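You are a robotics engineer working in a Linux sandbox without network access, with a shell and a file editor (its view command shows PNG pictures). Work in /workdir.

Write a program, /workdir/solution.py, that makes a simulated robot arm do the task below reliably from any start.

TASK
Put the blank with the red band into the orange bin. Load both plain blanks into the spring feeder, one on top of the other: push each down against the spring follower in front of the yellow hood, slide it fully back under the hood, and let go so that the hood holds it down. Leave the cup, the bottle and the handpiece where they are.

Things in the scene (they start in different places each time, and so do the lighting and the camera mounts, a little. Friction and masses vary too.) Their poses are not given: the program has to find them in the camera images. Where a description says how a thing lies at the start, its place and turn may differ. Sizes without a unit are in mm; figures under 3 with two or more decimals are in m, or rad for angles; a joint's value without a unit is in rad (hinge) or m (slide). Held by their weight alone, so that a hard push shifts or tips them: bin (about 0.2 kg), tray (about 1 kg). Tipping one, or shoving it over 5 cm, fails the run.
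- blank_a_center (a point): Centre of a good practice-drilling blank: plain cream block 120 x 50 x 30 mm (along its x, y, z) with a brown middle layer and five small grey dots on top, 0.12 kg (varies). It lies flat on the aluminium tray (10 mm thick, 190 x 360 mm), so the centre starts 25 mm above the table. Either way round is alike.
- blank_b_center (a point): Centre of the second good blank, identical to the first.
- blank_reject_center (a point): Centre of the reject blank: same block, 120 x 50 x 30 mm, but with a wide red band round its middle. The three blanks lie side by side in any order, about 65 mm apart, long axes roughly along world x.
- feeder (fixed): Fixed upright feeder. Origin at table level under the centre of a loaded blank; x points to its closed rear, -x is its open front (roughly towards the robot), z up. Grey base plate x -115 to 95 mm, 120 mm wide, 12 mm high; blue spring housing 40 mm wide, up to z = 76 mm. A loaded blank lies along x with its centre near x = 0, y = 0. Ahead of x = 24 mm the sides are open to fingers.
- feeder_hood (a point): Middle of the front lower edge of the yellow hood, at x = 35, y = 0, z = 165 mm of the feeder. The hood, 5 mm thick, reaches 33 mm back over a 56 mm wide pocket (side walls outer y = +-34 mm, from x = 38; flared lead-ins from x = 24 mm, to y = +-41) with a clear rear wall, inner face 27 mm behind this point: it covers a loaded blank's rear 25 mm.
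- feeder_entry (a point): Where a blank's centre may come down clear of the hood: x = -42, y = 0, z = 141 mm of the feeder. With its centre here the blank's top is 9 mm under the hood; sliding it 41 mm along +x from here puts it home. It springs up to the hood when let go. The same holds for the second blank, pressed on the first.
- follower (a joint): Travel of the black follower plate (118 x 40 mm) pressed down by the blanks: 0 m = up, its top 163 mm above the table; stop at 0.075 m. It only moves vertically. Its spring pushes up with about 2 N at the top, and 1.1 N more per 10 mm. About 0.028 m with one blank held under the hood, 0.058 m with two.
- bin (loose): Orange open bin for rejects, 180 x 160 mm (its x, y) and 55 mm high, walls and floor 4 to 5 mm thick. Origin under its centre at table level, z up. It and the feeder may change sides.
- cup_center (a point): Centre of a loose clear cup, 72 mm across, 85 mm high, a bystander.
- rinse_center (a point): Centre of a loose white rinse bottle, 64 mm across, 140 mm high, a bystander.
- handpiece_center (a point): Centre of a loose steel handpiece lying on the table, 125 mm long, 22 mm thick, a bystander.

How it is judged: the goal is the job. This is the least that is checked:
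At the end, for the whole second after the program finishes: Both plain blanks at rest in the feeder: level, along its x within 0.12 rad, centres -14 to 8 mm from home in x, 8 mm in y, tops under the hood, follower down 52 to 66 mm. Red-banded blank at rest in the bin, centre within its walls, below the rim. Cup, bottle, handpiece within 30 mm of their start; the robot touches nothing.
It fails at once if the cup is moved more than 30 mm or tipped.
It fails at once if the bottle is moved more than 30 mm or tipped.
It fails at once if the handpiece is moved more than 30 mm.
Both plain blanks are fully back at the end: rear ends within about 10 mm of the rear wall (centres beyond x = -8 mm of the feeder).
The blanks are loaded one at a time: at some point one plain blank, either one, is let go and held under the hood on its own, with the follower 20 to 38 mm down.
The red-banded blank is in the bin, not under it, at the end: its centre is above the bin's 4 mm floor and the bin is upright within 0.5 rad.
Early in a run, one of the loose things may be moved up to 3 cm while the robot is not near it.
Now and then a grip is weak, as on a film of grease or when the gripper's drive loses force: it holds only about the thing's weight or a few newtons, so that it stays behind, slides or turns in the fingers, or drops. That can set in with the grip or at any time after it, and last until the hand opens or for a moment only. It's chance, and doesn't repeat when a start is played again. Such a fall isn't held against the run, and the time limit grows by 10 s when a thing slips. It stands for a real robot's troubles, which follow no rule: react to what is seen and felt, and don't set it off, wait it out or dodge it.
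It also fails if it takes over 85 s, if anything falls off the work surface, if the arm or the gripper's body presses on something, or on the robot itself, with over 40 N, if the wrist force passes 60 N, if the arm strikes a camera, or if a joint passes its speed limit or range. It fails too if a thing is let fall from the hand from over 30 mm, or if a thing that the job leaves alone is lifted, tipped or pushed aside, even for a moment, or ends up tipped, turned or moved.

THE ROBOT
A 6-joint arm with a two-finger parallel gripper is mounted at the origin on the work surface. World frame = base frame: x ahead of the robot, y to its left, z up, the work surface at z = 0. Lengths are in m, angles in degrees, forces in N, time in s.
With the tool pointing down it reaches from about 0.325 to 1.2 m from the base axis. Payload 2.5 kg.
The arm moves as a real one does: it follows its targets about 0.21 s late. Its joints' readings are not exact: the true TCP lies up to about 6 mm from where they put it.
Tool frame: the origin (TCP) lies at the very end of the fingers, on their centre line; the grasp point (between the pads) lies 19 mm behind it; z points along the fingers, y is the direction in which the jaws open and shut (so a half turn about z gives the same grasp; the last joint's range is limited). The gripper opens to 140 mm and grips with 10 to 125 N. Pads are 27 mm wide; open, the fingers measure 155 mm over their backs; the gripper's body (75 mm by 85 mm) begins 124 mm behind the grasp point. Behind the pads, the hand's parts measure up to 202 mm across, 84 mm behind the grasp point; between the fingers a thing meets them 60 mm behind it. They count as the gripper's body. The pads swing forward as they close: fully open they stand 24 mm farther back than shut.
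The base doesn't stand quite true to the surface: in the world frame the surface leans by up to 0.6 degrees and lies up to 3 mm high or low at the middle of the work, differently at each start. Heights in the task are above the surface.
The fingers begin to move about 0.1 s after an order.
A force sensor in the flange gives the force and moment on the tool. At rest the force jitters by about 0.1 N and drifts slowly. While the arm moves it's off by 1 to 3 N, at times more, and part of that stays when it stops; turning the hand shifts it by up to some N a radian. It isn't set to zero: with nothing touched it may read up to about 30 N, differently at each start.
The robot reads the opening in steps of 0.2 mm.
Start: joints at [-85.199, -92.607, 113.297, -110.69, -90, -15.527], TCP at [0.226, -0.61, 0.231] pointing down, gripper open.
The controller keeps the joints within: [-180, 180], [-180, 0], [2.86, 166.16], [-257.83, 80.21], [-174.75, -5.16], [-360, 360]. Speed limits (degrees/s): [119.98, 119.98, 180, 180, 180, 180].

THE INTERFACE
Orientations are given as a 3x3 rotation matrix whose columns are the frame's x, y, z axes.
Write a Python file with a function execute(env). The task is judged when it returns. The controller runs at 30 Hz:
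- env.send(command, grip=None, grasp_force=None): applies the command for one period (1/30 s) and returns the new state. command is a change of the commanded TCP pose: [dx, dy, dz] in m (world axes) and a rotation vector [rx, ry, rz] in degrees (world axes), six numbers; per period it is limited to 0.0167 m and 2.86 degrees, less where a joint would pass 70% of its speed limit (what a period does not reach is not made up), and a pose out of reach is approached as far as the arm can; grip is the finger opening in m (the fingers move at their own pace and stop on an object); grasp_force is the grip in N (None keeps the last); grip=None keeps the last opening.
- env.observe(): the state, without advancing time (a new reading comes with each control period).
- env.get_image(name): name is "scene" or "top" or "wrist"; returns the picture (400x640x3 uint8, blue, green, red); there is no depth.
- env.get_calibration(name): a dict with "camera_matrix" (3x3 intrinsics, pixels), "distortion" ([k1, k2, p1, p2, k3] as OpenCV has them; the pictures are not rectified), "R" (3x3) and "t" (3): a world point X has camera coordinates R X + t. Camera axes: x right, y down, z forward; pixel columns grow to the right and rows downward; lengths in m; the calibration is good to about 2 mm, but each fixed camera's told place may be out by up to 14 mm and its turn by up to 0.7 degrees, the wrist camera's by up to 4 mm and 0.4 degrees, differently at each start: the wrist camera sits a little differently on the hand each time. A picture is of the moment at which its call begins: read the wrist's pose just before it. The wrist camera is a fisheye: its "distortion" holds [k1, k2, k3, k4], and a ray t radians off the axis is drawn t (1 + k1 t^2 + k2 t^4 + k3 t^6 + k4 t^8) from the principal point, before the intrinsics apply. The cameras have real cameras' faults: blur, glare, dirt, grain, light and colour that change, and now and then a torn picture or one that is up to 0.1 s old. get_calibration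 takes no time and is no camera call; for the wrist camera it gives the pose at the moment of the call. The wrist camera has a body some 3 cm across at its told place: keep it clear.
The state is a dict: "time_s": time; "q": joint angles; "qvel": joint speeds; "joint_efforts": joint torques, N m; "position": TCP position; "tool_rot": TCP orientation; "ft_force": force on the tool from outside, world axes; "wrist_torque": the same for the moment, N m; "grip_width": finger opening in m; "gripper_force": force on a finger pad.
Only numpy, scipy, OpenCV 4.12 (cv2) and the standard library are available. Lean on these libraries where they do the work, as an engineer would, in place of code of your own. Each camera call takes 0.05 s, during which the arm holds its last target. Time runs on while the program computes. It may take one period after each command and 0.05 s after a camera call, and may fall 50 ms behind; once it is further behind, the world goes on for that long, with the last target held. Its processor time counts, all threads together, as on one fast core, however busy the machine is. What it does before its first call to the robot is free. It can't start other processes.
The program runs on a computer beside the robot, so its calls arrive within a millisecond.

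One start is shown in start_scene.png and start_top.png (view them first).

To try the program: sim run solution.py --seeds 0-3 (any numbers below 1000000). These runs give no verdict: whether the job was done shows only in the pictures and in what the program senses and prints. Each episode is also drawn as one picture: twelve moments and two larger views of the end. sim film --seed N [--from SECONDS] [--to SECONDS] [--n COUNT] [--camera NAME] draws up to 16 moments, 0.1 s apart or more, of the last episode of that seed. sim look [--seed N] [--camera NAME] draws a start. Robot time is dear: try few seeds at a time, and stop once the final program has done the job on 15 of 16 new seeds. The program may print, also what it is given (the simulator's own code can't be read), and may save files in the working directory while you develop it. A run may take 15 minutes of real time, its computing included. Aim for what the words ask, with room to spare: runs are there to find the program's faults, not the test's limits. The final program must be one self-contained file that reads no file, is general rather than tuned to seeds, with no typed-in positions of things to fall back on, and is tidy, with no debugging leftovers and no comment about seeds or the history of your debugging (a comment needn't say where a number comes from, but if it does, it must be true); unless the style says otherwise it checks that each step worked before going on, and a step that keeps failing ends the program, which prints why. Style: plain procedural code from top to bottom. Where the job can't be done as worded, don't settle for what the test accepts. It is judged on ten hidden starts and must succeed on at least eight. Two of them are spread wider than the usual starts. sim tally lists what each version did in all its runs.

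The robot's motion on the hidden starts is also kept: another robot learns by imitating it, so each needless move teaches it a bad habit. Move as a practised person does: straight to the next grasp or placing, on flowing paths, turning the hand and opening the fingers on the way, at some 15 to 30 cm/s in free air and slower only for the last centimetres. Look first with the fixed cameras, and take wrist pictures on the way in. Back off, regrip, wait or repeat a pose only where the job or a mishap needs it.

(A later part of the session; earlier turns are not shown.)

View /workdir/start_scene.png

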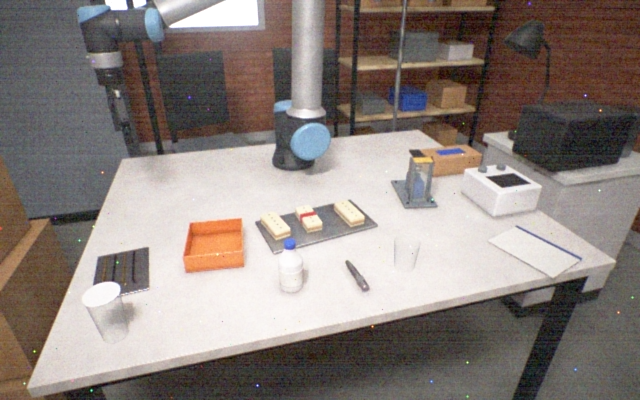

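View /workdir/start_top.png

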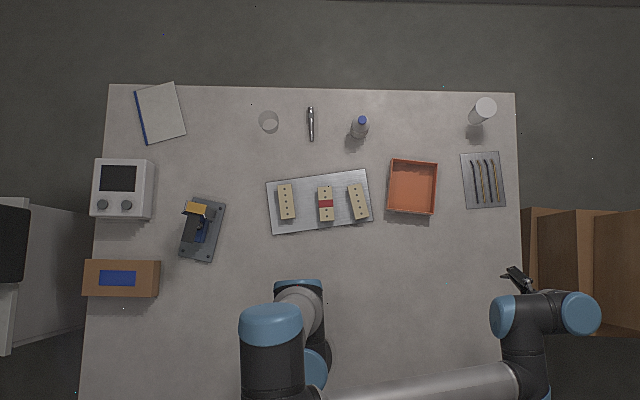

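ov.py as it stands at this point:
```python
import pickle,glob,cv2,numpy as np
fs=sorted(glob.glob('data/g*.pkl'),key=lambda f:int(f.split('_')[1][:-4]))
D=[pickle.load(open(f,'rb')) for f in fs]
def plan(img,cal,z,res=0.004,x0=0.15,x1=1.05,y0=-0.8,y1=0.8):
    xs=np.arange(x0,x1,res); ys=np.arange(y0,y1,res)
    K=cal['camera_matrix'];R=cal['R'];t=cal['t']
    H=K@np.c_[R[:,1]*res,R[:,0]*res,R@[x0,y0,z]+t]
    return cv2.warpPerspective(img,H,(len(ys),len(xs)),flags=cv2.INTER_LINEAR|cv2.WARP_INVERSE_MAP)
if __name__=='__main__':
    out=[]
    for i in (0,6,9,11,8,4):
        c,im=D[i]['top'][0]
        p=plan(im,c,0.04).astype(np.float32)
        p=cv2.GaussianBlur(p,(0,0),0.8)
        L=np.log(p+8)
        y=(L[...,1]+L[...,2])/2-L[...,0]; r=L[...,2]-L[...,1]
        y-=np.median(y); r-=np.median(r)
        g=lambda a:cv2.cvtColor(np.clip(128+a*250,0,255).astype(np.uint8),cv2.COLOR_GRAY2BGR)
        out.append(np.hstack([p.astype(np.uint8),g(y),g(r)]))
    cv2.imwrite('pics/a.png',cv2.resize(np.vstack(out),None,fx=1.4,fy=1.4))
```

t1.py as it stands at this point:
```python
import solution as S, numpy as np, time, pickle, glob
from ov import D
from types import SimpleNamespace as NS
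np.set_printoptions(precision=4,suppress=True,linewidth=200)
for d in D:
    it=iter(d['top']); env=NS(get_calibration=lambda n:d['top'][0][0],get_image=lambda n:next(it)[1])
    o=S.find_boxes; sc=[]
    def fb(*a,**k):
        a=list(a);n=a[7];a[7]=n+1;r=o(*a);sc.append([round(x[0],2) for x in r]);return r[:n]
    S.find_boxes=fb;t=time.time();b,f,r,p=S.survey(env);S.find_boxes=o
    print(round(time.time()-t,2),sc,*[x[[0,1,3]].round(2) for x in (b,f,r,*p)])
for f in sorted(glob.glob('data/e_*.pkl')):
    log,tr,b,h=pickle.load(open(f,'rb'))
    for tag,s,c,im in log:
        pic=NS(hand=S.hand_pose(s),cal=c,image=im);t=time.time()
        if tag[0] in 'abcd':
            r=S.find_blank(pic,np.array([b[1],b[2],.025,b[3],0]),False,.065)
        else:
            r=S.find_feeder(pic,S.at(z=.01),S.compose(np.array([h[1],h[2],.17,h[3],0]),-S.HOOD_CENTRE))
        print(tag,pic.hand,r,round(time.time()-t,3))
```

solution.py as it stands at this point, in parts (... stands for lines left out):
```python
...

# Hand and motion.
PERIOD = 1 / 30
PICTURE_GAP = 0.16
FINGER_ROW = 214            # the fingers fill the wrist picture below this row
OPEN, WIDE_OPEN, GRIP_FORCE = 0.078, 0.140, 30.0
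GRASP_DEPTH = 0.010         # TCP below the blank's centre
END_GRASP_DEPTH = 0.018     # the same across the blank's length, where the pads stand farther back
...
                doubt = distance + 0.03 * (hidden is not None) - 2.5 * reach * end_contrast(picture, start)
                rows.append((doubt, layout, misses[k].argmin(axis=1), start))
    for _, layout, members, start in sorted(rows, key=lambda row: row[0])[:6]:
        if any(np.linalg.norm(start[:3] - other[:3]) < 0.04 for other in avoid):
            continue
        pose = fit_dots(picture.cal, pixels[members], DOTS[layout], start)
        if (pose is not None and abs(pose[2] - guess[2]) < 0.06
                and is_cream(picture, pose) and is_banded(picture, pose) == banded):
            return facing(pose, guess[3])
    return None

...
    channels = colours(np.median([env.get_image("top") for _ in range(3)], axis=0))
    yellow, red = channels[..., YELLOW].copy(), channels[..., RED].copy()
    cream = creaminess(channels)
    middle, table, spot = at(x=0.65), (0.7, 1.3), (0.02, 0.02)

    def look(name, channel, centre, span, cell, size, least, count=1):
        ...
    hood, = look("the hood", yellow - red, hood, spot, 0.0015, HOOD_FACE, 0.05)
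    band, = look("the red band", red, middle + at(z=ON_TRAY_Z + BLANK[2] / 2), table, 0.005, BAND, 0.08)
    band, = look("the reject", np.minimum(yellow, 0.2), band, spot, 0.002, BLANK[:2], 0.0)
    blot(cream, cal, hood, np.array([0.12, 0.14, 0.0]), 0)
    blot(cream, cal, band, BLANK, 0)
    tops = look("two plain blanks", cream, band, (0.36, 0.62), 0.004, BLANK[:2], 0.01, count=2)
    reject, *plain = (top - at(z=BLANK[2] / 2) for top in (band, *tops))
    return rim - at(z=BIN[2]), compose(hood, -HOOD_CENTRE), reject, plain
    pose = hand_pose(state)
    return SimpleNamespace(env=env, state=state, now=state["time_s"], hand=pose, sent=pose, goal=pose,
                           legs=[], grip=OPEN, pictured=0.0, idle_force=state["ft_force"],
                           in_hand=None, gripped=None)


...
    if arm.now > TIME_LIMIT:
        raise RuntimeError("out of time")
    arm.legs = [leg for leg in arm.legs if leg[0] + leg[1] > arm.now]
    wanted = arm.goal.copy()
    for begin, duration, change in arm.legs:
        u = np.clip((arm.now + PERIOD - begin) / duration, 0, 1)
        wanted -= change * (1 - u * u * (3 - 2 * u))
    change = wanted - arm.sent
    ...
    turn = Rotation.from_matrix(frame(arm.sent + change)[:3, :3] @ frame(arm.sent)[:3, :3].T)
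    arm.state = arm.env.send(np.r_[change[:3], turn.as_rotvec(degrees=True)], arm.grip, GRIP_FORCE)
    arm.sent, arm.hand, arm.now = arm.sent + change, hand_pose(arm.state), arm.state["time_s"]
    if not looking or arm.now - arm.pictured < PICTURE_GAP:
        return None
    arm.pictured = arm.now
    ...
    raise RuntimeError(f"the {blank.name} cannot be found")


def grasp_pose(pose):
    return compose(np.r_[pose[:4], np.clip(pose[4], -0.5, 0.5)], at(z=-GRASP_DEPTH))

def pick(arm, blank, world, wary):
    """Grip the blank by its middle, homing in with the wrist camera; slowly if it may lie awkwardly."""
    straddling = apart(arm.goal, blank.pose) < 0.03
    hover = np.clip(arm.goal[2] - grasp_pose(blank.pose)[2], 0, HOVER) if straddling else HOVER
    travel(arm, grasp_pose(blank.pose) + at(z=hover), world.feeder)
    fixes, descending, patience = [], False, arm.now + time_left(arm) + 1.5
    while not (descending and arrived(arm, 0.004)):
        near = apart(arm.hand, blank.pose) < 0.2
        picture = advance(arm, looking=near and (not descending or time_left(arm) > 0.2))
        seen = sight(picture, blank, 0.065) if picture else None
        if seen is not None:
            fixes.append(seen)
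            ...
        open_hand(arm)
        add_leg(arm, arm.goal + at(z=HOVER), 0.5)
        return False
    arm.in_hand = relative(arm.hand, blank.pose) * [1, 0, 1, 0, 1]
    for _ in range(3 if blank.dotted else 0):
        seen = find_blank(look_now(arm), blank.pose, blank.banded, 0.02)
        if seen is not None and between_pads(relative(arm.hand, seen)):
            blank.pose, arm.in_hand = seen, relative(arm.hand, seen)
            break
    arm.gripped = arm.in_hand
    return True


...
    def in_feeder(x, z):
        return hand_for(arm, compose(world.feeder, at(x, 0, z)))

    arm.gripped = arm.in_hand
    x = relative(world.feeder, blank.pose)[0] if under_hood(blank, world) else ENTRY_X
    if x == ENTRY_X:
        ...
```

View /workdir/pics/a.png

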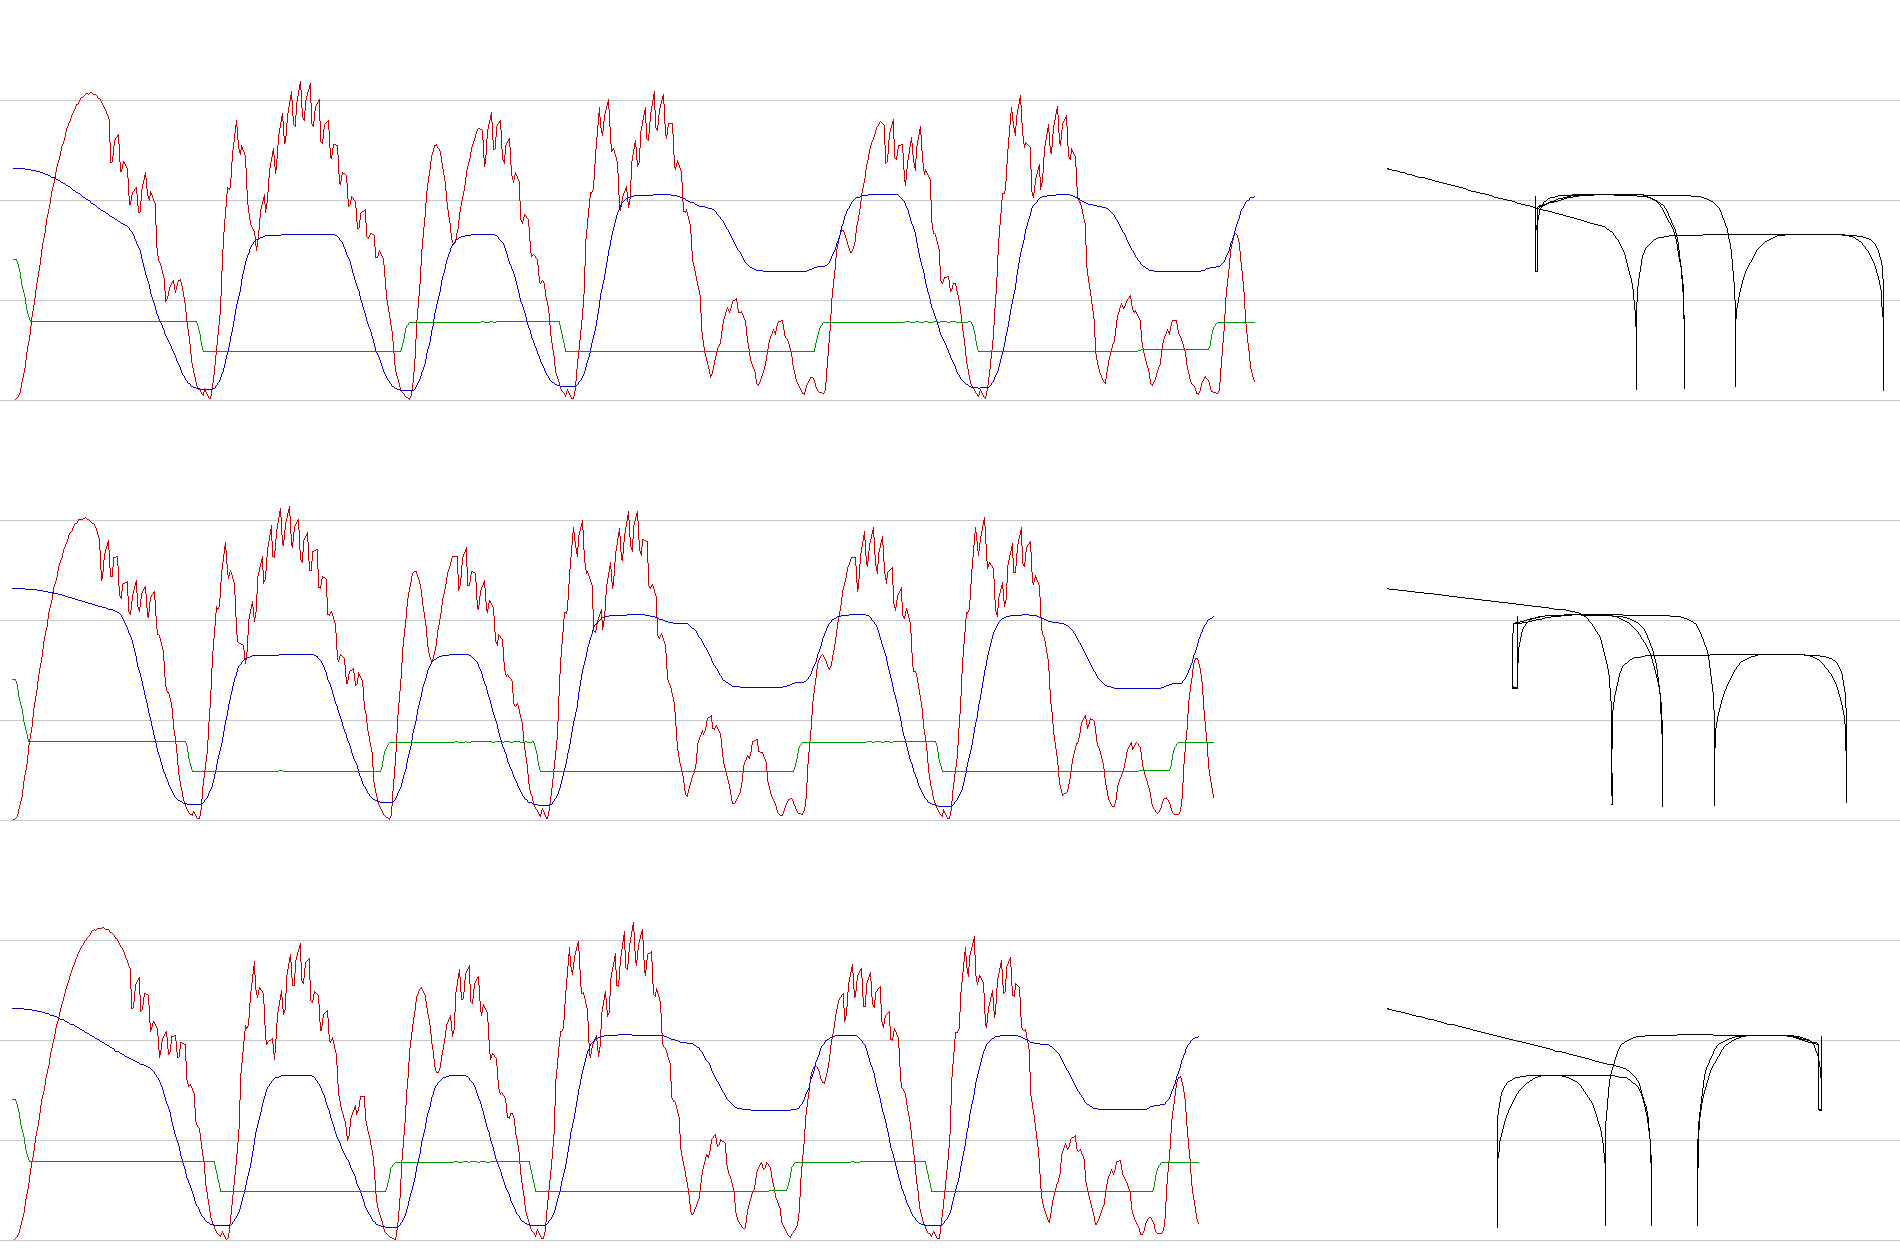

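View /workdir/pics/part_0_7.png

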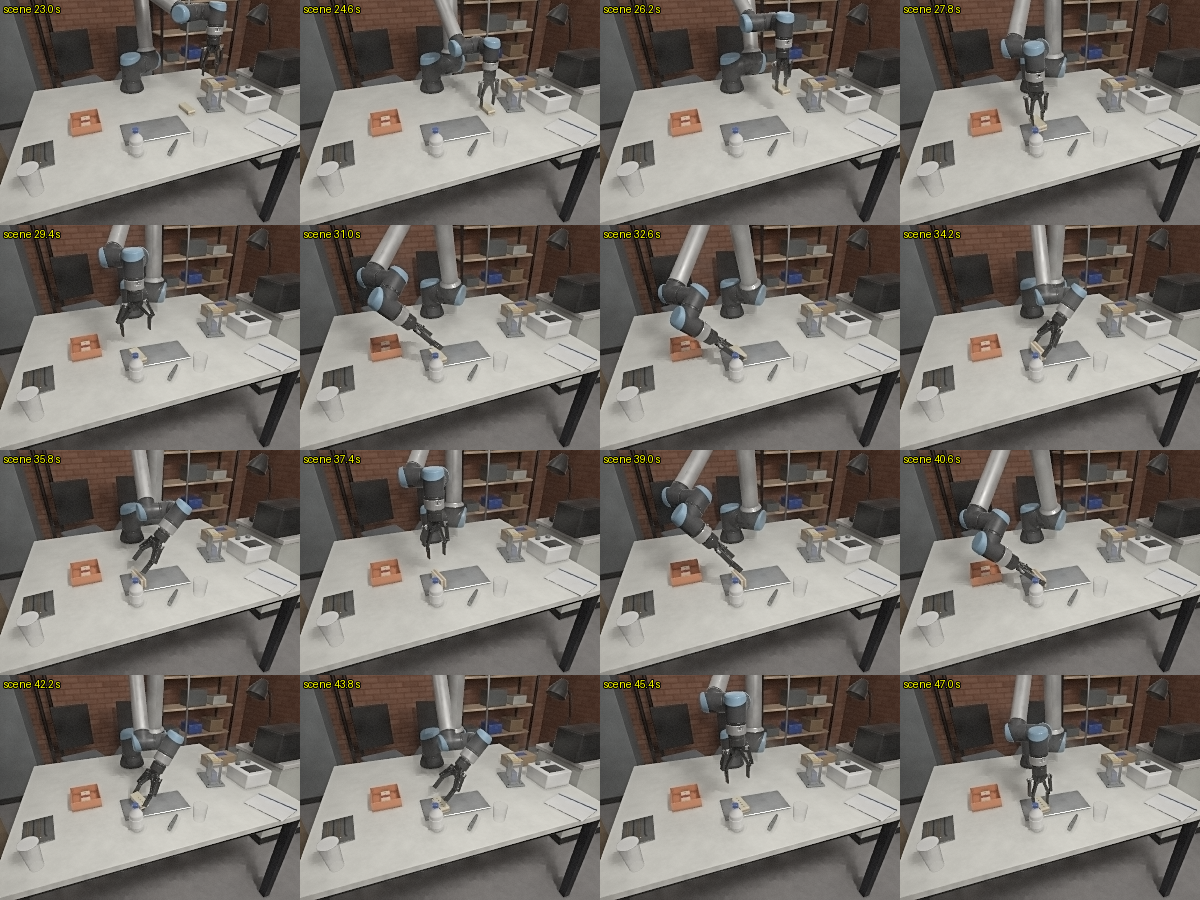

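```bash
cd /workdir; python3 - <<'E'
exec(open('ed.py').read())
rep("= 0.078, 0.140","= 0.072, 0.140")
rep("""    wanted = arm.goal.copy()
""","""    picture_due = looking and arm.now + PERIOD - arm.pictured >= PICTURE_GAP
    moment = arm.now + PERIOD + (PICTURE_HOLD / 2 if picture_due else 0.0)
    wanted = arm.goal.copy()
""")
rep("(arm.now + PERIOD - begin)","(moment - begin)")
rep("    if not looking or arm.now - arm.pictured < PICTURE_GAP:","    if not picture_due:")
rep("PICTURE_GAP = 0.16\n","PICTURE_GAP = 0.16\nPICTURE_HOLD = 0.05         # the arm's target stands still during a camera call\n")
rep("""        if any(np.linalg.norm(start[:3] - other[:3]) < 0.04 for other in avoid):
            continue
""","")
rep("""        if (pose is not None and abs(pose[2] - guess[2]) < 0.06
                and is_cream(picture, pose) and is_banded(picture, pose) == banded):
""","""        if pose is None or any(apart(pose, other) < 0.04 and abs(pose[2] - other[2]) < 0.018 for other in avoid):
            continue
        if abs(pose[2] - guess[2]) < 0.06 and is_cream(picture, pose) and is_banded(picture, pose) == banded:
""")
rep("sight(picture, blank, 0.065) if","sight(picture, blank, 0.04 if len(fixes) >= 2 else 0.065) if")
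between("def grasp_pose","def pick",'''def grasp_pose(arm, pose):
    return compose(np.r_[pose[:4], np.clip(pose[4], -0.5, 0.5)], at(y=-arm.pad_centre, z=-GRASP_DEPTH))


''')
s=s.replace("grasp_pose(blank.pose)","grasp_pose(arm, blank.pose)")
rep("in_hand=None, gripped=None)","in_hand=None, gripped=None, pad_centre=0.0)")
rep("    arm.in_hand = relative(arm.hand, blank.pose) * [1, 0, 1, 0, 1]\n","    arm.in_hand = relative(arm.hand, blank.pose) * [1, 0, 1, 0, 1] + at(y=arm.pad_centre)\n")
rep("    arm.gripped = arm.in_hand\n    return True","    arm.gripped, arm.pad_centre = arm.in_hand, arm.in_hand[1]\n    return True")
between("    middle, table, spot =","    blot(cream, cal, hood",'''    middle, table, close = at(x=0.65), (0.7, 1.3), (0.02, 0.02)
    ahead, around = np.radians(np.arange(-60, 61, 4)), np.radians(np.arange(-90, 90, 4))

    def look(name, least, channel, *where, count=1):
        boxes = find_boxes(channel, cal, *where, count)
        if len(boxes) < count or boxes[-1][0] < least:
            raise RuntimeError(f"the top camera does not show {name}")
        return [pose for _, pose in boxes]

    rim, = look("the bin", 0.08, red, middle + at(z=BIN[2]), table, 0.008, BIN[:2], ahead[1::2])
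    hood, = look("the hood", 0.08, yellow - red, middle + at(z=HOOD_CENTRE[2]), table, 0.005, HOOD_FACE, ahead[::3])
    hood, = look("the hood", 0.05, yellow - red, hood, close, 0.0015, HOOD_FACE, ahead)
    band, = look("the red band", 0.08, red, middle + at(z=ON_TRAY_Z + BLANK[2] / 2), table, 0.005, BAND, around[::5])
    band, = look("the reject", 0.0, np.minimum(yellow, 0.2), band, close, 0.002, BLANK[:2], around)
''')
rep('look("two plain blanks", cream, band, (0.36, 0.62), 0.004, BLANK[:2], 0.01, count=2)','look("two plain blanks", 0.005, cream, band, (0.4, 0.64), 0.004, BLANK[:2], around[::2], count=2)')
save()
E
cat > t1.py <<'E'
import solution as S, numpy as np, time
from ov import D
from types import SimpleNamespace as NS
np.set_printoptions(precision=4,suppress=True,linewidth=200)
for d in D:
    it=iter(d['top']); env=NS(get_calibration=lambda n:d['top'][0][0],get_image=lambda n:next(it)[1])
    o=S.find_boxes; sc=[]
    def fb(*a,**k):
        a=list(a);n=a[7];a[7]=n+1;r=o(*a);sc.append([round(x[0],3) for x in r]);return r[:n]
    S.find_boxes=fb;t=time.time();b,f,r,p=S.survey(env);S.find_boxes=o
    print(round(time.time()-t,2),sc[0],sc[1],sc[3],sc[5],*[x[[0,1,3]].round(2) for x in (b,f,r,*p)])
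E
python3 t1.py; cat -n solution.py | sed -n '330,900p'
```

```text
0.14 [0.37, 0.031] [0.401, 0.092] [0.338, 0.081] [0.077, 0.058, 0.013] [ 0.4  -0.34  0.14] [ 0.54  0.38 -0.28] [ 0.53  0.2  -0.52] [ 0.47 -0.03 -0.45] [ 0.5   0.09 -0.03]
0.12 [0.402, 0.04] [0.507, 0.09] [0.493, 0.049] [0.131, 0.13, 0.006] [ 0.61 -0.28  0.14] [ 0.58  0.37 -0.14] [ 0.5   0.08 -0.1 ] [ 0.5  -0.03  0.38] [ 0.51  0.2  -0.87]
0.13 [0.292, 0.044] [0.384, 0.107] [0.438, 0.117] [0.17, 0.157, 0.023] [ 0.56  0.41 -0.14] [ 0.58 -0.3  -0.07] [ 0.42 -0.09 -0.17] [ 0.45  0.01 -0.45] [ 0.49  0.12 -0.31]
0.12 [0.338, 0.027] [0.506, 0.093] [0.415, 0.059] [0.154, 0.145, 0.017] [0.51 0.37 0.  ] [ 0.56 -0.31  0.  ] [ 0.56  0.13 -0.17] [ 0.49 -0.09 -0.45] [ 0.52  0.03 -0.17]
0.13 [0.396, 0.027] [0.422, 0.133] [0.383, 0.068] [0.155, 0.149, 0.018] [ 0.49 -0.37  0.  ] [0.5  0.3  0.07] [ 0.6  -0.06  0.24] [0.58 0.04 0.1 ] [ 0.62 -0.15 -0.45]
0.13 [0.417, 0.033] [0.286, 0.104] [0.499, 0.065] [0.134, 0.113, 0.017] [ 0.54 -0.34  0.14] [ 0.52  0.39 -0.28] [ 0.49 -0.04  0.17] [0.47 0.09 0.1 ] [ 0.46  0.19 -0.31]
0.13 [0.397, 0.031] [0.382, 0.103] [0.47, 0.091] [0.155, 0.151, 0.017] [0.45 0.4  0.14] [ 0.39 -0.3   0.07] [ 0.58 -0.01  0.03] [0.57 0.08 0.24] [ 0.59  0.21 -0.17]
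0.13 [0.403, 0.035] [0.399, 0.101] [0.471, 0.094] [0.153, 0.152, 0.021] [ 0.45 -0.37  0.  ] [ 0.47  0.42 -0.21] [ 0.62 -0.13  0.17] [0.6  0.09 0.1 ] [ 0.59 -0.04  0.66]
0.13 [0.396, 0.047] [0.389, 0.082] [0.454, 0.086] [0.16, 0.151, 0.037] [ 0.56  0.33 -0.28] [ 0.54 -0.35  0.21] [ 0.46 -0.15 -0.03] [ 0.48  0.06 -0.17] [ 0.49 -0.05 -0.45]
0.13 [0.349, 0.013] [0.422, 0.063] [0.388, 0.083] [0.046, 0.036, 0.017] [ 0.57 -0.38  0.14] [ 0.5   0.25 -0.14] [ 0.51  0.06 -0.1 ] [ 0.5  -0.18 -0.59] [ 0.5  -0.05 -0.03]
0.13 [0.435, 0.045] [0.453, 0.121] [0.515, 0.072] [0.16, 0.154, 0.035] [ 0.56  0.37 -0.14] [ 0.6  -0.33  0.21] [ 0.51 -0.11 -0.31] [ 0.56  0.13 -0.31] [ 0.51  0.01 -0.59]
0.12 [0.254, 0.025] [0.26, 0.043] [0.224, 0.09] [0.112, 0.045, 0.014] [ 0.63 -0.29  0.  ] [ 0.55  0.34 -0.14] [ 0.41  0.02 -0.1 ] [0.41 0.13 0.52] [ 0.41 -0.07 -0.17]
0.13 [0.408, 0.048] [0.338, 0.101] [0.416, 0.1] [0.154, 0.14, 0.019] [ 0.58 -0.28 -0.28] [0.59 0.38 0.07] [0.53 0.08 0.1 ] [0.53 0.16 0.1 ] [ 0.55 -0.07 -0.03]
0.13 [0.251, 0.049] [0.339, 0.08] [0.31, 0.109] [0.141, 0.133, 0.024] [0.54 0.39 0.14] [ 0.53 -0.37  0.14] [0.46 0.05 0.31] [ 0.46 -0.16 -0.03] [ 0.46 -0.04  0.38]
0.13 [0.403, 0.032] [0.288, 0.108] [0.372, 0.088] [0.175, 0.172, 0.033] [ 0.47  0.38 -0.14] [ 0.53 -0.42  0.21] [ 0.53 -0.04  0.59] [0.5  0.04 0.8 ] [0.44 0.14 0.24]
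0.13 [0.422, 0.041] [0.215, 0.114] [0.349, 0.055] [0.142, 0.131, 0.009] [0.62 0.33 0.14] [ 0.55 -0.41  0.28] [ 0.5   0.02 -0.38] [ 0.47 -0.13 -0.03] [ 0.47 -0.24 -0.17]
   330	def is_cream(picture, pose):
   331	    """Whether the top of a blank at pose is yellowish, or else burnt out by glare."""
   332	    logs = top_colours(picture, pose, (-0.033, 0.033))
   333	    table = np.log(np.median(picture.image[::10, ::10].reshape(-1, 3), axis=0) + 12)
   334	    blue, green, red = (logs - table).T
   335	    return bool(np.any((red - blue > 0.04) | (green > -0.03)))
   336	
   337	
   338	def end_contrast(picture, pose):
   339	    """How plainly the cream stops at the two ends; settles which dot of a short row is hidden."""
   340	    blue, _, red = top_colours(picture, pose, (-0.054, 0.054, -0.067, 0.067)).T
   341	    inner, outer = (red - blue).reshape(2, 2)
   342	    return np.clip(inner - outer, -0.15, 0.15).sum()
   343	
   344	
   345	def find_blank(picture, guess, banded, reach, avoid=()):
   346	    """Pose of the blank whose row of dots is nearest to guess, or None."""
   347	    pixels = find_dots(picture, guess, reach)
   348	    if len(pixels) < 3:
   349	        return None
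   350	    spots = on_top_face(pixels, picture.cal, guess)
   351	    gaps = np.linalg.norm(spots[:, None] - spots, axis=2)
   352	    heading = frame(guess)[:3, 0]
   353	    ahead = (spots - spots[:, None]) @ heading > 0
   354	    full = [0, 1, 3, 4] if banded else [0, 1, 2, 3, 4]
   355	    rows = []
   356	    for hidden in [None] + (full if reach < 0.05 or not banded else []):
   357	        layout = [dot for dot in full if dot != hidden]
   358	        along = DOTS[layout, 0]
   359	        length = along[-1] - along[0]
   360	        first, last = np.nonzero(ahead & (gaps > 0.75 * length) & (gaps < 1.35 * length))
   361	        stride = (spots[last] - spots[first]) / length
   362	        centres = spots[first] - along[0] * stride
   363	        expected = centres[:, None] + along[:, None] * stride[:, None]
   364	        misses = np.linalg.norm(expected[:, :, None] - spots, axis=3)
   365	        for k in np.nonzero(misses.min(axis=2).max(axis=1) < 0.004)[0]:
   366	            distance = np.linalg.norm(centres[k] - place(guess, DOTS[2]))
   367	            if distance < reach:
   368	                start = np.r_[centres[k] - [0, 0, DOTS[2, 2]], np.arctan2(*stride[k, 1::-1]), guess[4]]
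   369	                doubt = distance + 0.03 * (hidden is not None) - 2.5 * reach * end_contrast(picture, start)
   370	                rows.append((doubt, layout, misses[k].argmin(axis=1), start))
   371	    for _, layout, members, start in sorted(rows, key=lambda row: row[0])[:6]:
   372	        pose = fit_dots(picture.cal, pixels[members], DOTS[layout], start)
   373	        if pose is None or any(apart(pose, other) < 0.04 and abs(pose[2] - other[2]) < 0.018 for other in avoid):
   374	            continue
   375	        if abs(pose[2] - guess[2]) < 0.06 and is_cream(picture, pose) and is_banded(picture, pose) == banded:
   376	            return facing(pose, guess[3])
   377	    return None
   378	
   379	
   380	def track_blank(picture, guess, banded):
   381	    """Pose of a blank expected at guess, or None. Under glare two unmoved dots confirm the guess."""
   382	    pixels = find_dots(picture, guess, 0.01)
   383	    if len(pixels) >= 2:
   384	        spots = on_top_face(pixels, picture.cal, guess)
   385	        misses = np.linalg.norm(place(guess, DOTS)[:, None] - spots, axis=2).min(axis=1)
   386	        if np.sum(misses < 0.0005) >= max(2, np.sum(misses < 0.005) - 1):
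   387	            return guess
   388	    return find_blank(picture, guess, banded, 0.04)
   389	
   390	
   391	def fit_dotless(picture, guess, size):
   392	    """Pose and support of a fallen blank that shows no dots, from its cream outline."""
   393	    channels = np.dstack([2 * creaminess(colours(picture.image))] * 3)
   394	    edges = box_edges(size, size[2] / 2, YELLOW)
   395	    pose, _ = fit_outline(channels, picture.cal, edges, guess, (20, 10), known_height=True)
   396	    if pose is None:
   397	        return None, 0
   398	    return fit_outline(channels, picture.cal, edges, pose, (6, 4), known_height=False)
   399	
   400	
   401	def find_dotless(picture, centre, banded, world):
   402	    """(pose, size) of a blank that lies upside down or on its side near centre, or (None, None)."""
   403	    cream, table = creaminess(colours(picture.image)), world.table
   404	    blot(cream, picture.cal, compose(world.feeder, at(x=0.005, z=HELD_Z)), np.array([0.15, 0.09, 0.05]), 0)
   405	    tops = find_boxes(cream, picture.cal, at(*centre[:2], table + 0.04), (0.4, 0.4), 0.005, BLANK[:2],
   406	                      np.radians(np.arange(-90, 90, 12)), count=3, thirds=(-1, 1) if banded else (-1, 0, 1))
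   407	    best = (45, None, None)
   408	    for contrast, top in tops:
   409	        if contrast < 0.03 or find_blank(picture, top - at(z=BLANK[2] / 2), False, 0.03) is not None:
   410	            continue
   411	        for size in (BLANK, ON_SIDE):
   412	            pose, support = fit_dotless(picture, np.r_[top[:2], table + 0.005 + size[2] / 2, top[3:]], size)
   413	            if (support > best[0] and -0.012 < pose[2] - size[2] / 2 - table < 0.022
   414	                    and is_banded(picture, pose) == banded):
   415	                best = (support, pose, size)
   416	    return best[1:]
   417	
   418	
   419	def sight(picture, blank, reach):
   420	    """Pose of a blank that lies about where it was last known, or None."""
   421	    if blank.dotted:
   422	        return find_blank(picture, blank.pose, blank.banded, reach)
   423	    return fit_dotless(picture, blank.pose, blank.size)[0]
   424	
   425	
   426	def survey(env):
   427	    """Rough poses of the bin, the feeder, the reject and the plain blanks from the top camera."""
   428	    cal = env.get_calibration("top")
   429	    channels = colours(np.median([env.get_image("top") for _ in range(3)], axis=0))
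   430	    yellow, red = channels[..., YELLOW].copy(), channels[..., RED].copy()
   431	    cream = creaminess(channels)
   432	    middle, table, close = at(x=0.65), (0.7, 1.3), (0.02, 0.02)
   433	    ahead, around = np.radians(np.arange(-60, 61, 4)), np.radians(np.arange(-90, 90, 4))
   434	
   435	    def look(name, least, channel, *where, count=1):
   436	        boxes = find_boxes(channel, cal, *where, count)
   437	        if len(boxes) < count or boxes[-1][0] < least:
   438	            raise RuntimeError(f"the top camera does not show {name}")
   439	        return [pose for _, pose in boxes]
   440	
   441	    rim, = look("the bin", 0.08, red, middle + at(z=BIN[2]), table, 0.008, BIN[:2], ahead[1::2])
   442	    hood, = look("the hood", 0.08, yellow - red, middle + at(z=HOOD_CENTRE[2]), table, 0.005, HOOD_FACE, ahead[::3])
   443	    hood, = look("the hood", 0.05, yellow - red, hood, close, 0.0015, HOOD_FACE, ahead)
   444	    band, = look("the red band", 0.08, red, middle + at(z=ON_TRAY_Z + BLANK[2] / 2), table, 0.005, BAND, around[::5])
   445	    band, = look("the reject", 0.0, np.minimum(yellow, 0.2), band, close, 0.002, BLANK[:2], around)
   446	    blot(cream, cal, hood, np.array([0.12, 0.14, 0.0]), 0)
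   447	    blot(cream, cal, band, BLANK, 0)
   448	    tops = look("two plain blanks", 0.005, cream, band, (0.4, 0.64), 0.004, BLANK[:2], around[::2], count=2)
   449	    reject, *plain = (top - at(z=BLANK[2] / 2) for top in (band, *tops))
   450	    return rim - at(z=BIN[2]), compose(hood, -HOOD_CENTRE), reject, plain
   451	
   452	
   453	# ---------------------------------------------------------------- motion
   454	# The commanded pose is a sum of smooth legs that overlap in time, which rounds the
   455	# corners and lets a correction be added without stopping.
   456	
   457	def hand_pose(state):
   458	    matrix = np.eye(4)
   459	    matrix[:3, :3] = np.asarray(state["tool_rot"]) * [1, -1, -1]
   460	    matrix[:3, 3] = state["position"]
   461	    return pose_of(matrix)
   462	
   463	
   464	def start_arm(env):
   465	    state = env.observe()
   466	    pose = hand_pose(state)
   467	    return SimpleNamespace(env=env, state=state, now=state["time_s"], hand=pose, sent=pose, goal=pose,
   468	                           legs=[], grip=OPEN, pictured=0.0, idle_force=state["ft_force"],
   469	                           in_hand=None, gripped=None, pad_centre=0.0)
   470	
   471	
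   472	def time_left(arm):
   473	    return max([0.0] + [begin + duration - arm.now for begin, duration, _ in arm.legs])
   474	
   475	
   476	def add_leg(arm, goal, duration, overlap=0.0):
   477	    """Go on to goal, starting overlap seconds before the planned motion ends."""
   478	    arm.legs.append((arm.now + max(0.0, time_left(arm) - overlap), duration, goal - arm.goal))
   479	    arm.goal = goal
   480	
   481	
   482	def steer(arm, goal):
   483	    """Bend the motion under way so that it ends at goal."""
   484	    change = goal - arm.goal
   485	    needed = max(np.linalg.norm(change[:3]) / 0.06, np.abs(change[3:]).max() / 0.5, 0.15)
   486	    add_leg(arm, goal, max(needed, min(0.6 * time_left(arm), 0.6)), overlap=np.inf)
   487	
   488	
   489	def halt(arm):
   490	    """Drop the planned motion and stay where the hand is, without turning back downwards."""
   491	    arm.legs, arm.goal = [], arm.sent
   492	    goal = arm.hand + at(z=max(0.0, arm.sent[2] - arm.hand[2]))
   493	    add_leg(arm, goal, 0.1 + np.linalg.norm(goal[:3] - arm.sent[:3]) / 0.15)
   494	
   495	
   496	def travel(arm, goal, feeder):
   497	    """Plan an arc to goal that clears the things on the table."""
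   498	    if apart(arm.goal, goal) < 0.05 and abs(arm.goal[2] - goal[2]) < 0.08:
   499	        add_leg(arm, goal, max(0.5, abs(goal[3] - arm.goal[3]) / TURN_SPEED), overlap=0.2)
   500	        return
   501	    passes_feeder = min(apart(p, feeder) for p in np.linspace(arm.goal, goal, 20)) < 0.17
   502	    height = max(HIGH_TRAVEL if passes_feeder else LOW_TRAVEL, goal[2])
   503	    rise = height - arm.goal[2]
   504	    overlap = 0.3
   505	    if rise > 0.02:
   506	        duration = 0.25 + rise / 0.28
   507	        add_leg(arm, arm.goal + at(z=rise), duration, overlap=0.2)
   508	        overlap = 0.5 * duration
   509	    duration = 0.3 + max(apart(arm.goal, goal) / SPEED, abs(goal[3] - arm.goal[3]) / TURN_SPEED)
   510	    add_leg(arm, np.r_[goal[:2], height, goal[3:]], duration, overlap)
   511	    if height > goal[2]:
   512	        add_leg(arm, goal, 0.4 + (height - goal[2]) / 0.28, overlap=min(0.55, 0.4 * duration))
   513	
   514	
   515	def advance(arm, looking=True):
   516	    """Run one control period; returns a wrist picture when one is due, else None."""
   517	    arm.now = arm.env.observe()["time_s"]
   518	    if arm.now > TIME_LIMIT:
   519	        raise RuntimeError("out of time")
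   520	    arm.legs = [leg for leg in arm.legs if leg[0] + leg[1] > arm.now]
   521	    picture_due = looking and arm.now + PERIOD - arm.pictured >= PICTURE_GAP
   522	    moment = arm.now + PERIOD + (PICTURE_HOLD / 2 if picture_due else 0.0)
   523	    wanted = arm.goal.copy()
   524	    for begin, duration, change in arm.legs:
   525	        u = np.clip((moment - begin) / duration, 0, 1)
   526	        wanted -= change * (1 - u * u * (3 - 2 * u))
   527	    change = wanted - arm.sent
   528	    change /= max(1, np.linalg.norm(change[:3]) / 0.016, np.linalg.norm(change[3:]) / 0.045)
   529	    turn = Rotation.from_matrix(frame(arm.sent + change)[:3, :3] @ frame(arm.sent)[:3, :3].T)
   530	    arm.state = arm.env.send(np.r_[change[:3], turn.as_rotvec(degrees=True)], arm.grip, GRIP_FORCE)
   531	    arm.sent, arm.hand, arm.now = arm.sent + change, hand_pose(arm.state), arm.state["time_s"]
   532	    if not picture_due:
   533	        return None
   534	    arm.pictured = arm.now
   535	    cal = arm.env.get_calibration("wrist")
   536	    return SimpleNamespace(hand=arm.hand, in_hand=arm.in_hand, cal=cal, image=arm.env.get_image("wrist"))
   537	
   538	
   539	def arrived(arm, within):
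   540	    """Whether the hand is near its goal, or has had ample time to get there."""
   541	    return np.linalg.norm(arm.hand[:3] - arm.goal[:3]) < within or (
   542	        not arm.legs and np.abs(arm.state["qvel"]).max() < 0.4)
   543	
   544	
   545	def contact_force(arm):
   546	    return np.asarray(arm.state["ft_force"]) - arm.idle_force
< truncated lines 234-300 >
...:
   614	                break
   615	            steer(arm, np.r_[goal[:4], np.clip(goal[4], -0.5, 0.5)])
   616	    halt(arm)
   617	    open_hand(arm)
   618	    blank.pose = pose
   619	
   620	
   621	def lose(arm, blank, why):
   622	    """Stop after the blank has left the fingers; it is to be looked for below its last place."""
   623	    print(f"{arm.now:.1f} s: the {blank.name} {why}")
   624	    halt(arm)
   625	    arm.grip, arm.in_hand = OPEN, None
   626	    blank.lost = True
   627	
   628	
   629	# ---------------------------------------------------------------- steps of the job
   630	
   631	def search(arm, blank, world):
   632	    """Find a stray blank with the wrist camera, looking from higher up if need be."""
   633	    avoid = [b.pose for b in world.blanks if b is not blank and not b.banded and not blank.banded]
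   634	    below = np.r_[blank.pose[:2], world.table + BLANK[2] / 2 + 0.005, blank.pose[3], 0.0]
   635	    views = [None] + [np.r_[below[0] - back, below[1], height, below[3], 0.0]
   636	                      for back, height in ((0.05, 0.24), (0.12, 0.32), (-0.06, 0.32))]
   637	    for view in views:
   638	        if view is not None:
   639	            travel(arm, view, world.feeder)
   640	        earlier, until = None, arm.now + time_left(arm) + 0.7
   641	        while arm.now < until:
   642	            picture = advance(arm)
   643	            if not picture:
   644	                continue
   645	            seen, size = find_blank(picture, below, blank.banded, 0.1 + picture.hand[2], avoid), BLANK
   646	            if seen is None and apart(below, world.feeder) < 0.15:
   647	                seen = find_blank(picture, below + at(z=RESTING_Z - 0.02), blank.banded, 0.12, avoid)
   648	            dotted = seen is not None
   649	            if not dotted and not arm.legs:
   650	                seen, size = find_dotless(picture, below, blank.banded, world)
   651	            if seen is not None and earlier is not None and np.linalg.norm((seen - earlier)[:3]) < 0.008:
   652	                halt(arm)
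   653	                moved_bin = find_bin(picture, world.bin) if blank.banded else None
   654	                world.bin = world.bin if moved_bin is None else moved_bin
   655	                blank.pose = facing(seen, world.feeder[3])
   656	                blank.size, blank.dotted, blank.lost = size, dotted, False
   657	                return
   658	            earlier = seen
   659	    raise RuntimeError(f"the {blank.name} cannot be found")
   660	
   661	
   662	def grasp_pose(arm, pose):
   663	    return compose(np.r_[pose[:4], np.clip(pose[4], -0.5, 0.5)], at(y=-arm.pad_centre, z=-GRASP_DEPTH))
   664	
   665	
   666	def pick(arm, blank, world, wary):
   667	    """Grip the blank by its middle, homing in with the wrist camera; slowly if it may lie awkwardly."""
   668	    straddling = apart(arm.goal, blank.pose) < 0.03
   669	    hover = np.clip(arm.goal[2] - grasp_pose(arm, blank.pose)[2], 0, HOVER) if straddling else HOVER
   670	    travel(arm, grasp_pose(arm, blank.pose) + at(z=hover), world.feeder)
   671	    fixes, descending, patience = [], False, arm.now + time_left(arm) + 1.5
   672	    while not (descending and arrived(arm, 0.004)):
   673	        near = apart(arm.hand, blank.pose) < 0.2
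   674	        picture = advance(arm, looking=near and (not descending or time_left(arm) > 0.2))
   675	        seen = sight(picture, blank, 0.04 if len(fixes) >= 2 else 0.065) if picture else None
   676	        if seen is not None:
   677	            fixes.append(seen)
   678	            blank.pose = np.median(fixes[-3:], axis=0)
   679	            steer(arm, grasp_pose(arm, blank.pose) + at(z=0 if descending else hover))
   680	        if descending:
   681	            if np.linalg.norm(contact_force(arm)) > 12:
   682	                print(f"{arm.now:.1f} s: the fingers met something beside the {blank.name}")
   683	                halt(arm)
   684	                add_leg(arm, arm.goal + at(z=0.04), 0.5)
   685	                return False
   686	        elif (len(fixes) >= 3 and apart(fixes[-1], blank.pose) < 0.006 and time_left(arm) < 0.4
   687	              and apart(arm.hand, arm.goal) < 0.025):
   688	            descending, arm.idle_force = True, arm.state["ft_force"]
   689	            add_leg(arm, grasp_pose(arm, blank.pose), 0.2 + hover / (0.05 if wary else 0.12), overlap=0.3)
   690	        elif arm.now > patience:
   691	            blank.lost = True
   692	            return False
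   693	
   694	    if not close_hand(arm, blank.size[1]):
   695	        print(f"{arm.now:.1f} s: the fingers did not close on the {blank.name}")
   696	        open_hand(arm)
   697	        add_leg(arm, arm.goal + at(z=HOVER), 0.5)
   698	        return False
   699	    arm.in_hand = relative(arm.hand, blank.pose) * [1, 0, 1, 0, 1] + at(y=arm.pad_centre)
   700	    for _ in range(3 if blank.dotted else 0):
   701	        seen = find_blank(look_now(arm), blank.pose, blank.banded, 0.02)
   702	        if seen is not None and between_pads(relative(arm.hand, seen)):
   703	            blank.pose, arm.in_hand = seen, relative(arm.hand, seen)
   704	            break
   705	    arm.gripped, arm.pad_centre = arm.in_hand, arm.in_hand[1]
   706	    return True
   707	
   708	
   709	def carry(arm, blank, picture, origin):
   710	    """Check the load on the way; one that slips as it is lifted is put back for a new grip."""
   711	    if not watch_load(arm, blank, picture):
   712	        lose(arm, blank, "left the fingers")
   713	        return False
   714	    if slipped(arm) and apart(arm.hand, origin) < 0.02 and arm.hand[2] < origin[2] + 0.1:
   715	        print(f"{arm.now:.1f} s: the {blank.name} slipped as it was lifted")
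   716	        set_down(arm, blank, origin + at(z=0.001))
   717	        return False
   718	    return True
   719	
   720	
   721	def put_in_bin(arm, blank, world):
   722	    """Lower the held blank to the bin's floor, let go and rise."""
   723	    def over_floor(height):
   724	        return hand_for(arm, np.r_[world.bin[:2], world.table + BIN_FLOOR + blank.size[2] / 2 + height,
   725	                                   world.bin[3], 0.0])
   726	
   727	    origin, fixes, height = blank.pose, [], BIN[2] + 0.02
   728	    travel(arm, over_floor(height), world.feeder)
   729	    lowering, patience = False, arm.now + time_left(arm) + 1.5
   730	    while not (lowering and arrived(arm, 0.003)):
   731	        picture = advance(arm)
   732	        if not carry(arm, blank, picture, origin):
   733	            return
   734	        if picture and not lowering and apart(arm.hand, world.bin) < 0.2:
   735	            seen = find_bin(picture, world.bin)
   736	            if seen is not None:
   737	                fixes.append(seen)
   738	                world.bin = np.median(fixes[-3:], axis=0)
   739	            steer(arm, over_floor(height))
   740	        if lowering:
   741	            if np.linalg.norm(contact_force(arm)) > 8:
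   742	                halt(arm)
   743	                break
   744	        elif len(fixes) >= 2 and time_left(arm) < 0.4 and apart(arm.hand, arm.goal) < 0.025:
   745	            lowering, arm.idle_force = True, arm.state["ft_force"]
   746	            add_leg(arm, over_floor(0.004), 0.7, overlap=0.3)
   747	        elif arm.now > patience:
   748	            raise RuntimeError("the wrist camera does not show the bin")
   749	    open_hand(arm)
   750	    withdraw(arm, blank, LOW_TRAVEL)
   751	
   752	
   753	def withdraw(arm, blank, height):
   754	    """Start the open hand upwards and see where the blank has come to lie."""
   755	    add_leg(arm, np.r_[arm.goal[:2], height, arm.goal[3], 0.0], 0.3 + (height - arm.goal[2]) / 0.28, overlap=np.inf)
   756	    for _ in range(4):
   757	        seen = sight(look_now(arm), blank, 0.04)
   758	        if seen is not None:
   759	            blank.pose = seen
   760	            return
   761	    blank.lost = True
   762	
   763	
   764	def put_on_tray(arm, blank, world):
   765	    """Lay a fallen blank on the tray's free end, where there is room to turn it over."""
   766	    origin, rest = blank.pose, world.free_spot + at(z=(blank.size[2] - BLANK[2]) / 2 + 0.003)
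   767	    travel(arm, hand_for(arm, rest + at(z=0.04)), world.feeder)
   768	    add_leg(arm, hand_for(arm, rest), 0.7, overlap=0.2)
   769	    while not arrived(arm, 0.002):
   770	        if not carry(arm, blank, advance(arm, looking=False), origin):
   771	            return
   772	    open_hand(arm)
   773	    withdraw(arm, blank, LOW_TRAVEL)
   774	
   775	
   776	def quarter_turn(arm, blank, world):
   777	    """Take the blank by its ends with the hand leaning one way; lay it down leaning the other."""
   778	    def hold(height, lean):
   779	        centre = np.r_[blank.pose[:2], floor + height, blank.pose[3] + np.pi / 2, lean * np.pi / 4]
   780	        return compose(centre, at(z=-END_GRASP_DEPTH))
   781	
   782	    floor = world.free_spot[2] - BLANK[2] / 2
   783	    before, after = blank.size[2] / 2, blank.size[1] / 2
   784	    arm.grip = WIDE_OPEN
   785	    add_leg(arm, hold(before + 0.08, -1), 1.8, overlap=0.2)
   786	    add_leg(arm, hold(before, -1), 0.9, overlap=0.1)
   787	    settle(arm, 0.002)
   788	    if close_hand(arm, BLANK[0]):
   789	        add_leg(arm, hold(0.045, -1), 0.4)
   790	        add_leg(arm, hold(0.045, 1), 1.8, overlap=0.2)
   791	        add_leg(arm, hold(after + 0.002, 1), 0.6, overlap=0.2)
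   792	        settle(arm, 0.002)
   793	    open_hand(arm, WIDE_OPEN, clear=BLANK[0] + 0.012)
   794	    add_leg(arm, arm.goal + at(z=0.07), 0.6)
   795	    add_leg(arm, np.r_[blank.pose[:2], LOW_TRAVEL, blank.pose[3], 0.0], 1.8, overlap=0.2)
   796	    settle(arm, 0.01)
   797	    arm.grip, blank.lost = OPEN, True
   798	
   799	
   800	def bring_to_feeder(arm, blank, world):
   801	    """Carry the held blank to just above the entry, measuring the feeder if it is still empty."""
   802	    def over_entry():
   803	        return hand_for(arm, compose(world.feeder, at(ENTRY_X, 0, OVER_Z)))
   804	
   805	    origin = blank.pose
   806	    travel(arm, over_entry(), world.feeder)
   807	    patience = arm.now + time_left(arm) + 2.0
   808	    while not (len(world.feeder_fixes) >= 3 and apart(arm.hand, arm.goal) < 0.012 and time_left(arm) < 0.3):
   809	        picture = advance(arm)
   810	        if not carry(arm, blank, picture, origin):
   811	            return False
   812	        if picture and apart(arm.hand, world.feeder) < 0.2:
   813	            measure_feeder(arm, picture, world)
   814	            steer(arm, over_entry())
   815	        if arm.now > patience:
   816	            raise RuntimeError("the wrist camera does not show the feeder")
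   817	    if slipped(arm):
   818	        print(f"{arm.now:.1f} s: the {blank.name} shifted in the fingers")
   819	        set_down(arm, blank, compose(world.feeder, at(ENTRY_X, 0, RESTING_Z)))
   820	        return False
   821	    return True
   822	
   823	
   824	def measure_feeder(arm, picture, world):
   825	    """Add a wrist fix of the feeder, which needs the follower bare and fully up."""
   826	    if world.follower_up and relative(world.feeder, compose(picture.hand, arm.in_hand))[2] > RESTING_Z:
   827	        fixes = world.feeder_fixes
   828	        seen = find_feeder(picture, world.feeder)
   829	        if seen is not None:
   830	            fixes.append(seen)
   831	            world.feeder = np.median(fixes[-3:], axis=0)
   832	            world.feeder[2] = np.clip(world.feeder[2], world.table - 0.006, world.table + 0.006)
   833	
   834	
   835	def under_hood(blank, world):
   836	    x, y, z = relative(world.feeder, blank.pose)[:3]
   837	    return -0.028 < x < 0.01 and abs(y) < 0.015 and abs(z - HELD_Z) < 0.012
   838	
   839	
   840	def press_and_slide(arm, blank, world):
   841	    """Push the held blank down against the spring, slide it home, ease it up and let go."""
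   842	    def in_feeder(x, z):
   843	        return hand_for(arm, compose(world.feeder, at(x, 0, z)))
   844	
   845	    arm.gripped = arm.in_hand
   846	    x = relative(world.feeder, blank.pose)[0] if under_hood(blank, world) else ENTRY_X
   847	    if x == ENTRY_X:
   848	        arm.idle_force = arm.state["ft_force"]
   849	    goal = in_feeder(x, PRESSED_Z)
   850	    add_leg(arm, goal, 0.3 + abs(goal[2] - arm.goal[2]) / 0.11, overlap=0.15)
   851	    sliding, trouble = False, None
   852	    while not trouble and not (sliding and arrived(arm, 0.002)):
   853	        picture = advance(arm)
   854	        if not watch_load(arm, blank, picture):
   855	            lose(arm, blank, "left the fingers")
   856	            return
   857	        if picture and not sliding:
   858	            measure_feeder(arm, picture, world)
   859	            steer(arm, in_feeder(x, PRESSED_Z))
   860	        force = contact_force(arm)
   861	        if slipped(arm):
   862	            trouble = "slipped in the fingers"
   863	        elif np.linalg.norm(force[:2]) > 16 or force[2] > 25:
   864	            trouble = "met resistance"
   865	        elif not sliding and relative(world.feeder, blank.pose)[2] < PRESSED_Z + 0.006:
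   866	            sliding, world.follower_up = True, False
   867	            add_leg(arm, in_feeder(HOME_X, PRESSED_Z), 0.75, overlap=np.inf)
   868	
   869	    if trouble:
   870	        print(f"{arm.now:.1f} s: the {blank.name} {trouble} in the feeder")
   871	        x = relative(world.feeder, blank.pose)[0]
   872	        rest = at(x, 0, HELD_Z) if under_hood(blank, world) and x > -0.022 else at(np.clip(x, ENTRY_X, -0.032), 0, RESTING_Z)
   873	        set_down(arm, blank, compose(world.feeder, rest))
   874	        seen = find_blank(look_now(arm), blank.pose, blank.banded, 0.04)
   875	        blank.pose = blank.pose if seen is None else seen
   876	        return
   877	    add_leg(arm, in_feeder(HOME_X, HELD_Z - 0.002), 0.25)
   878	    settle(arm, 0.004)
   879	    open_hand(arm)
   880	    blank.pose = compose(world.feeder, at(HOME_X, 0, HELD_Z))
   881	    withdraw(arm, blank, HIGH_TRAVEL)
   882	
   883	
   884	def note_tray(blank, world):
   885	    """Learn the table's height and the freest spot on the tray from a blank gripped where it lay."""
   886	    if blank.banded:
   887	        world.table = world.bin[2] = blank.pose[2] - ON_TRAY_Z
   888	    if apart(blank.pose, world.feeder) > apart(world.free_spot, world.feeder):
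   889	        world.free_spot = blank.pose
   890	
   891	
   892	def in_place(blank, world):
   893	    if blank.lost:
   894	        return False
   895	    if blank.banded:
   896	        x, y, z = relative(world.bin, blank.pose)[:3]
   897	        return abs(x) < BIN[0] / 2 - 0.005 and abs(y) < BIN[1] / 2 - 0.005 and z < 0.045
   898	    x, y, z, yaw, _ = relative(world.feeder, blank.pose)
   899	    return x > -0.005 and abs(y) < 0.006 and abs(z - HELD_Z) < 0.008 and abs(yaw) < 0.09
   900
```

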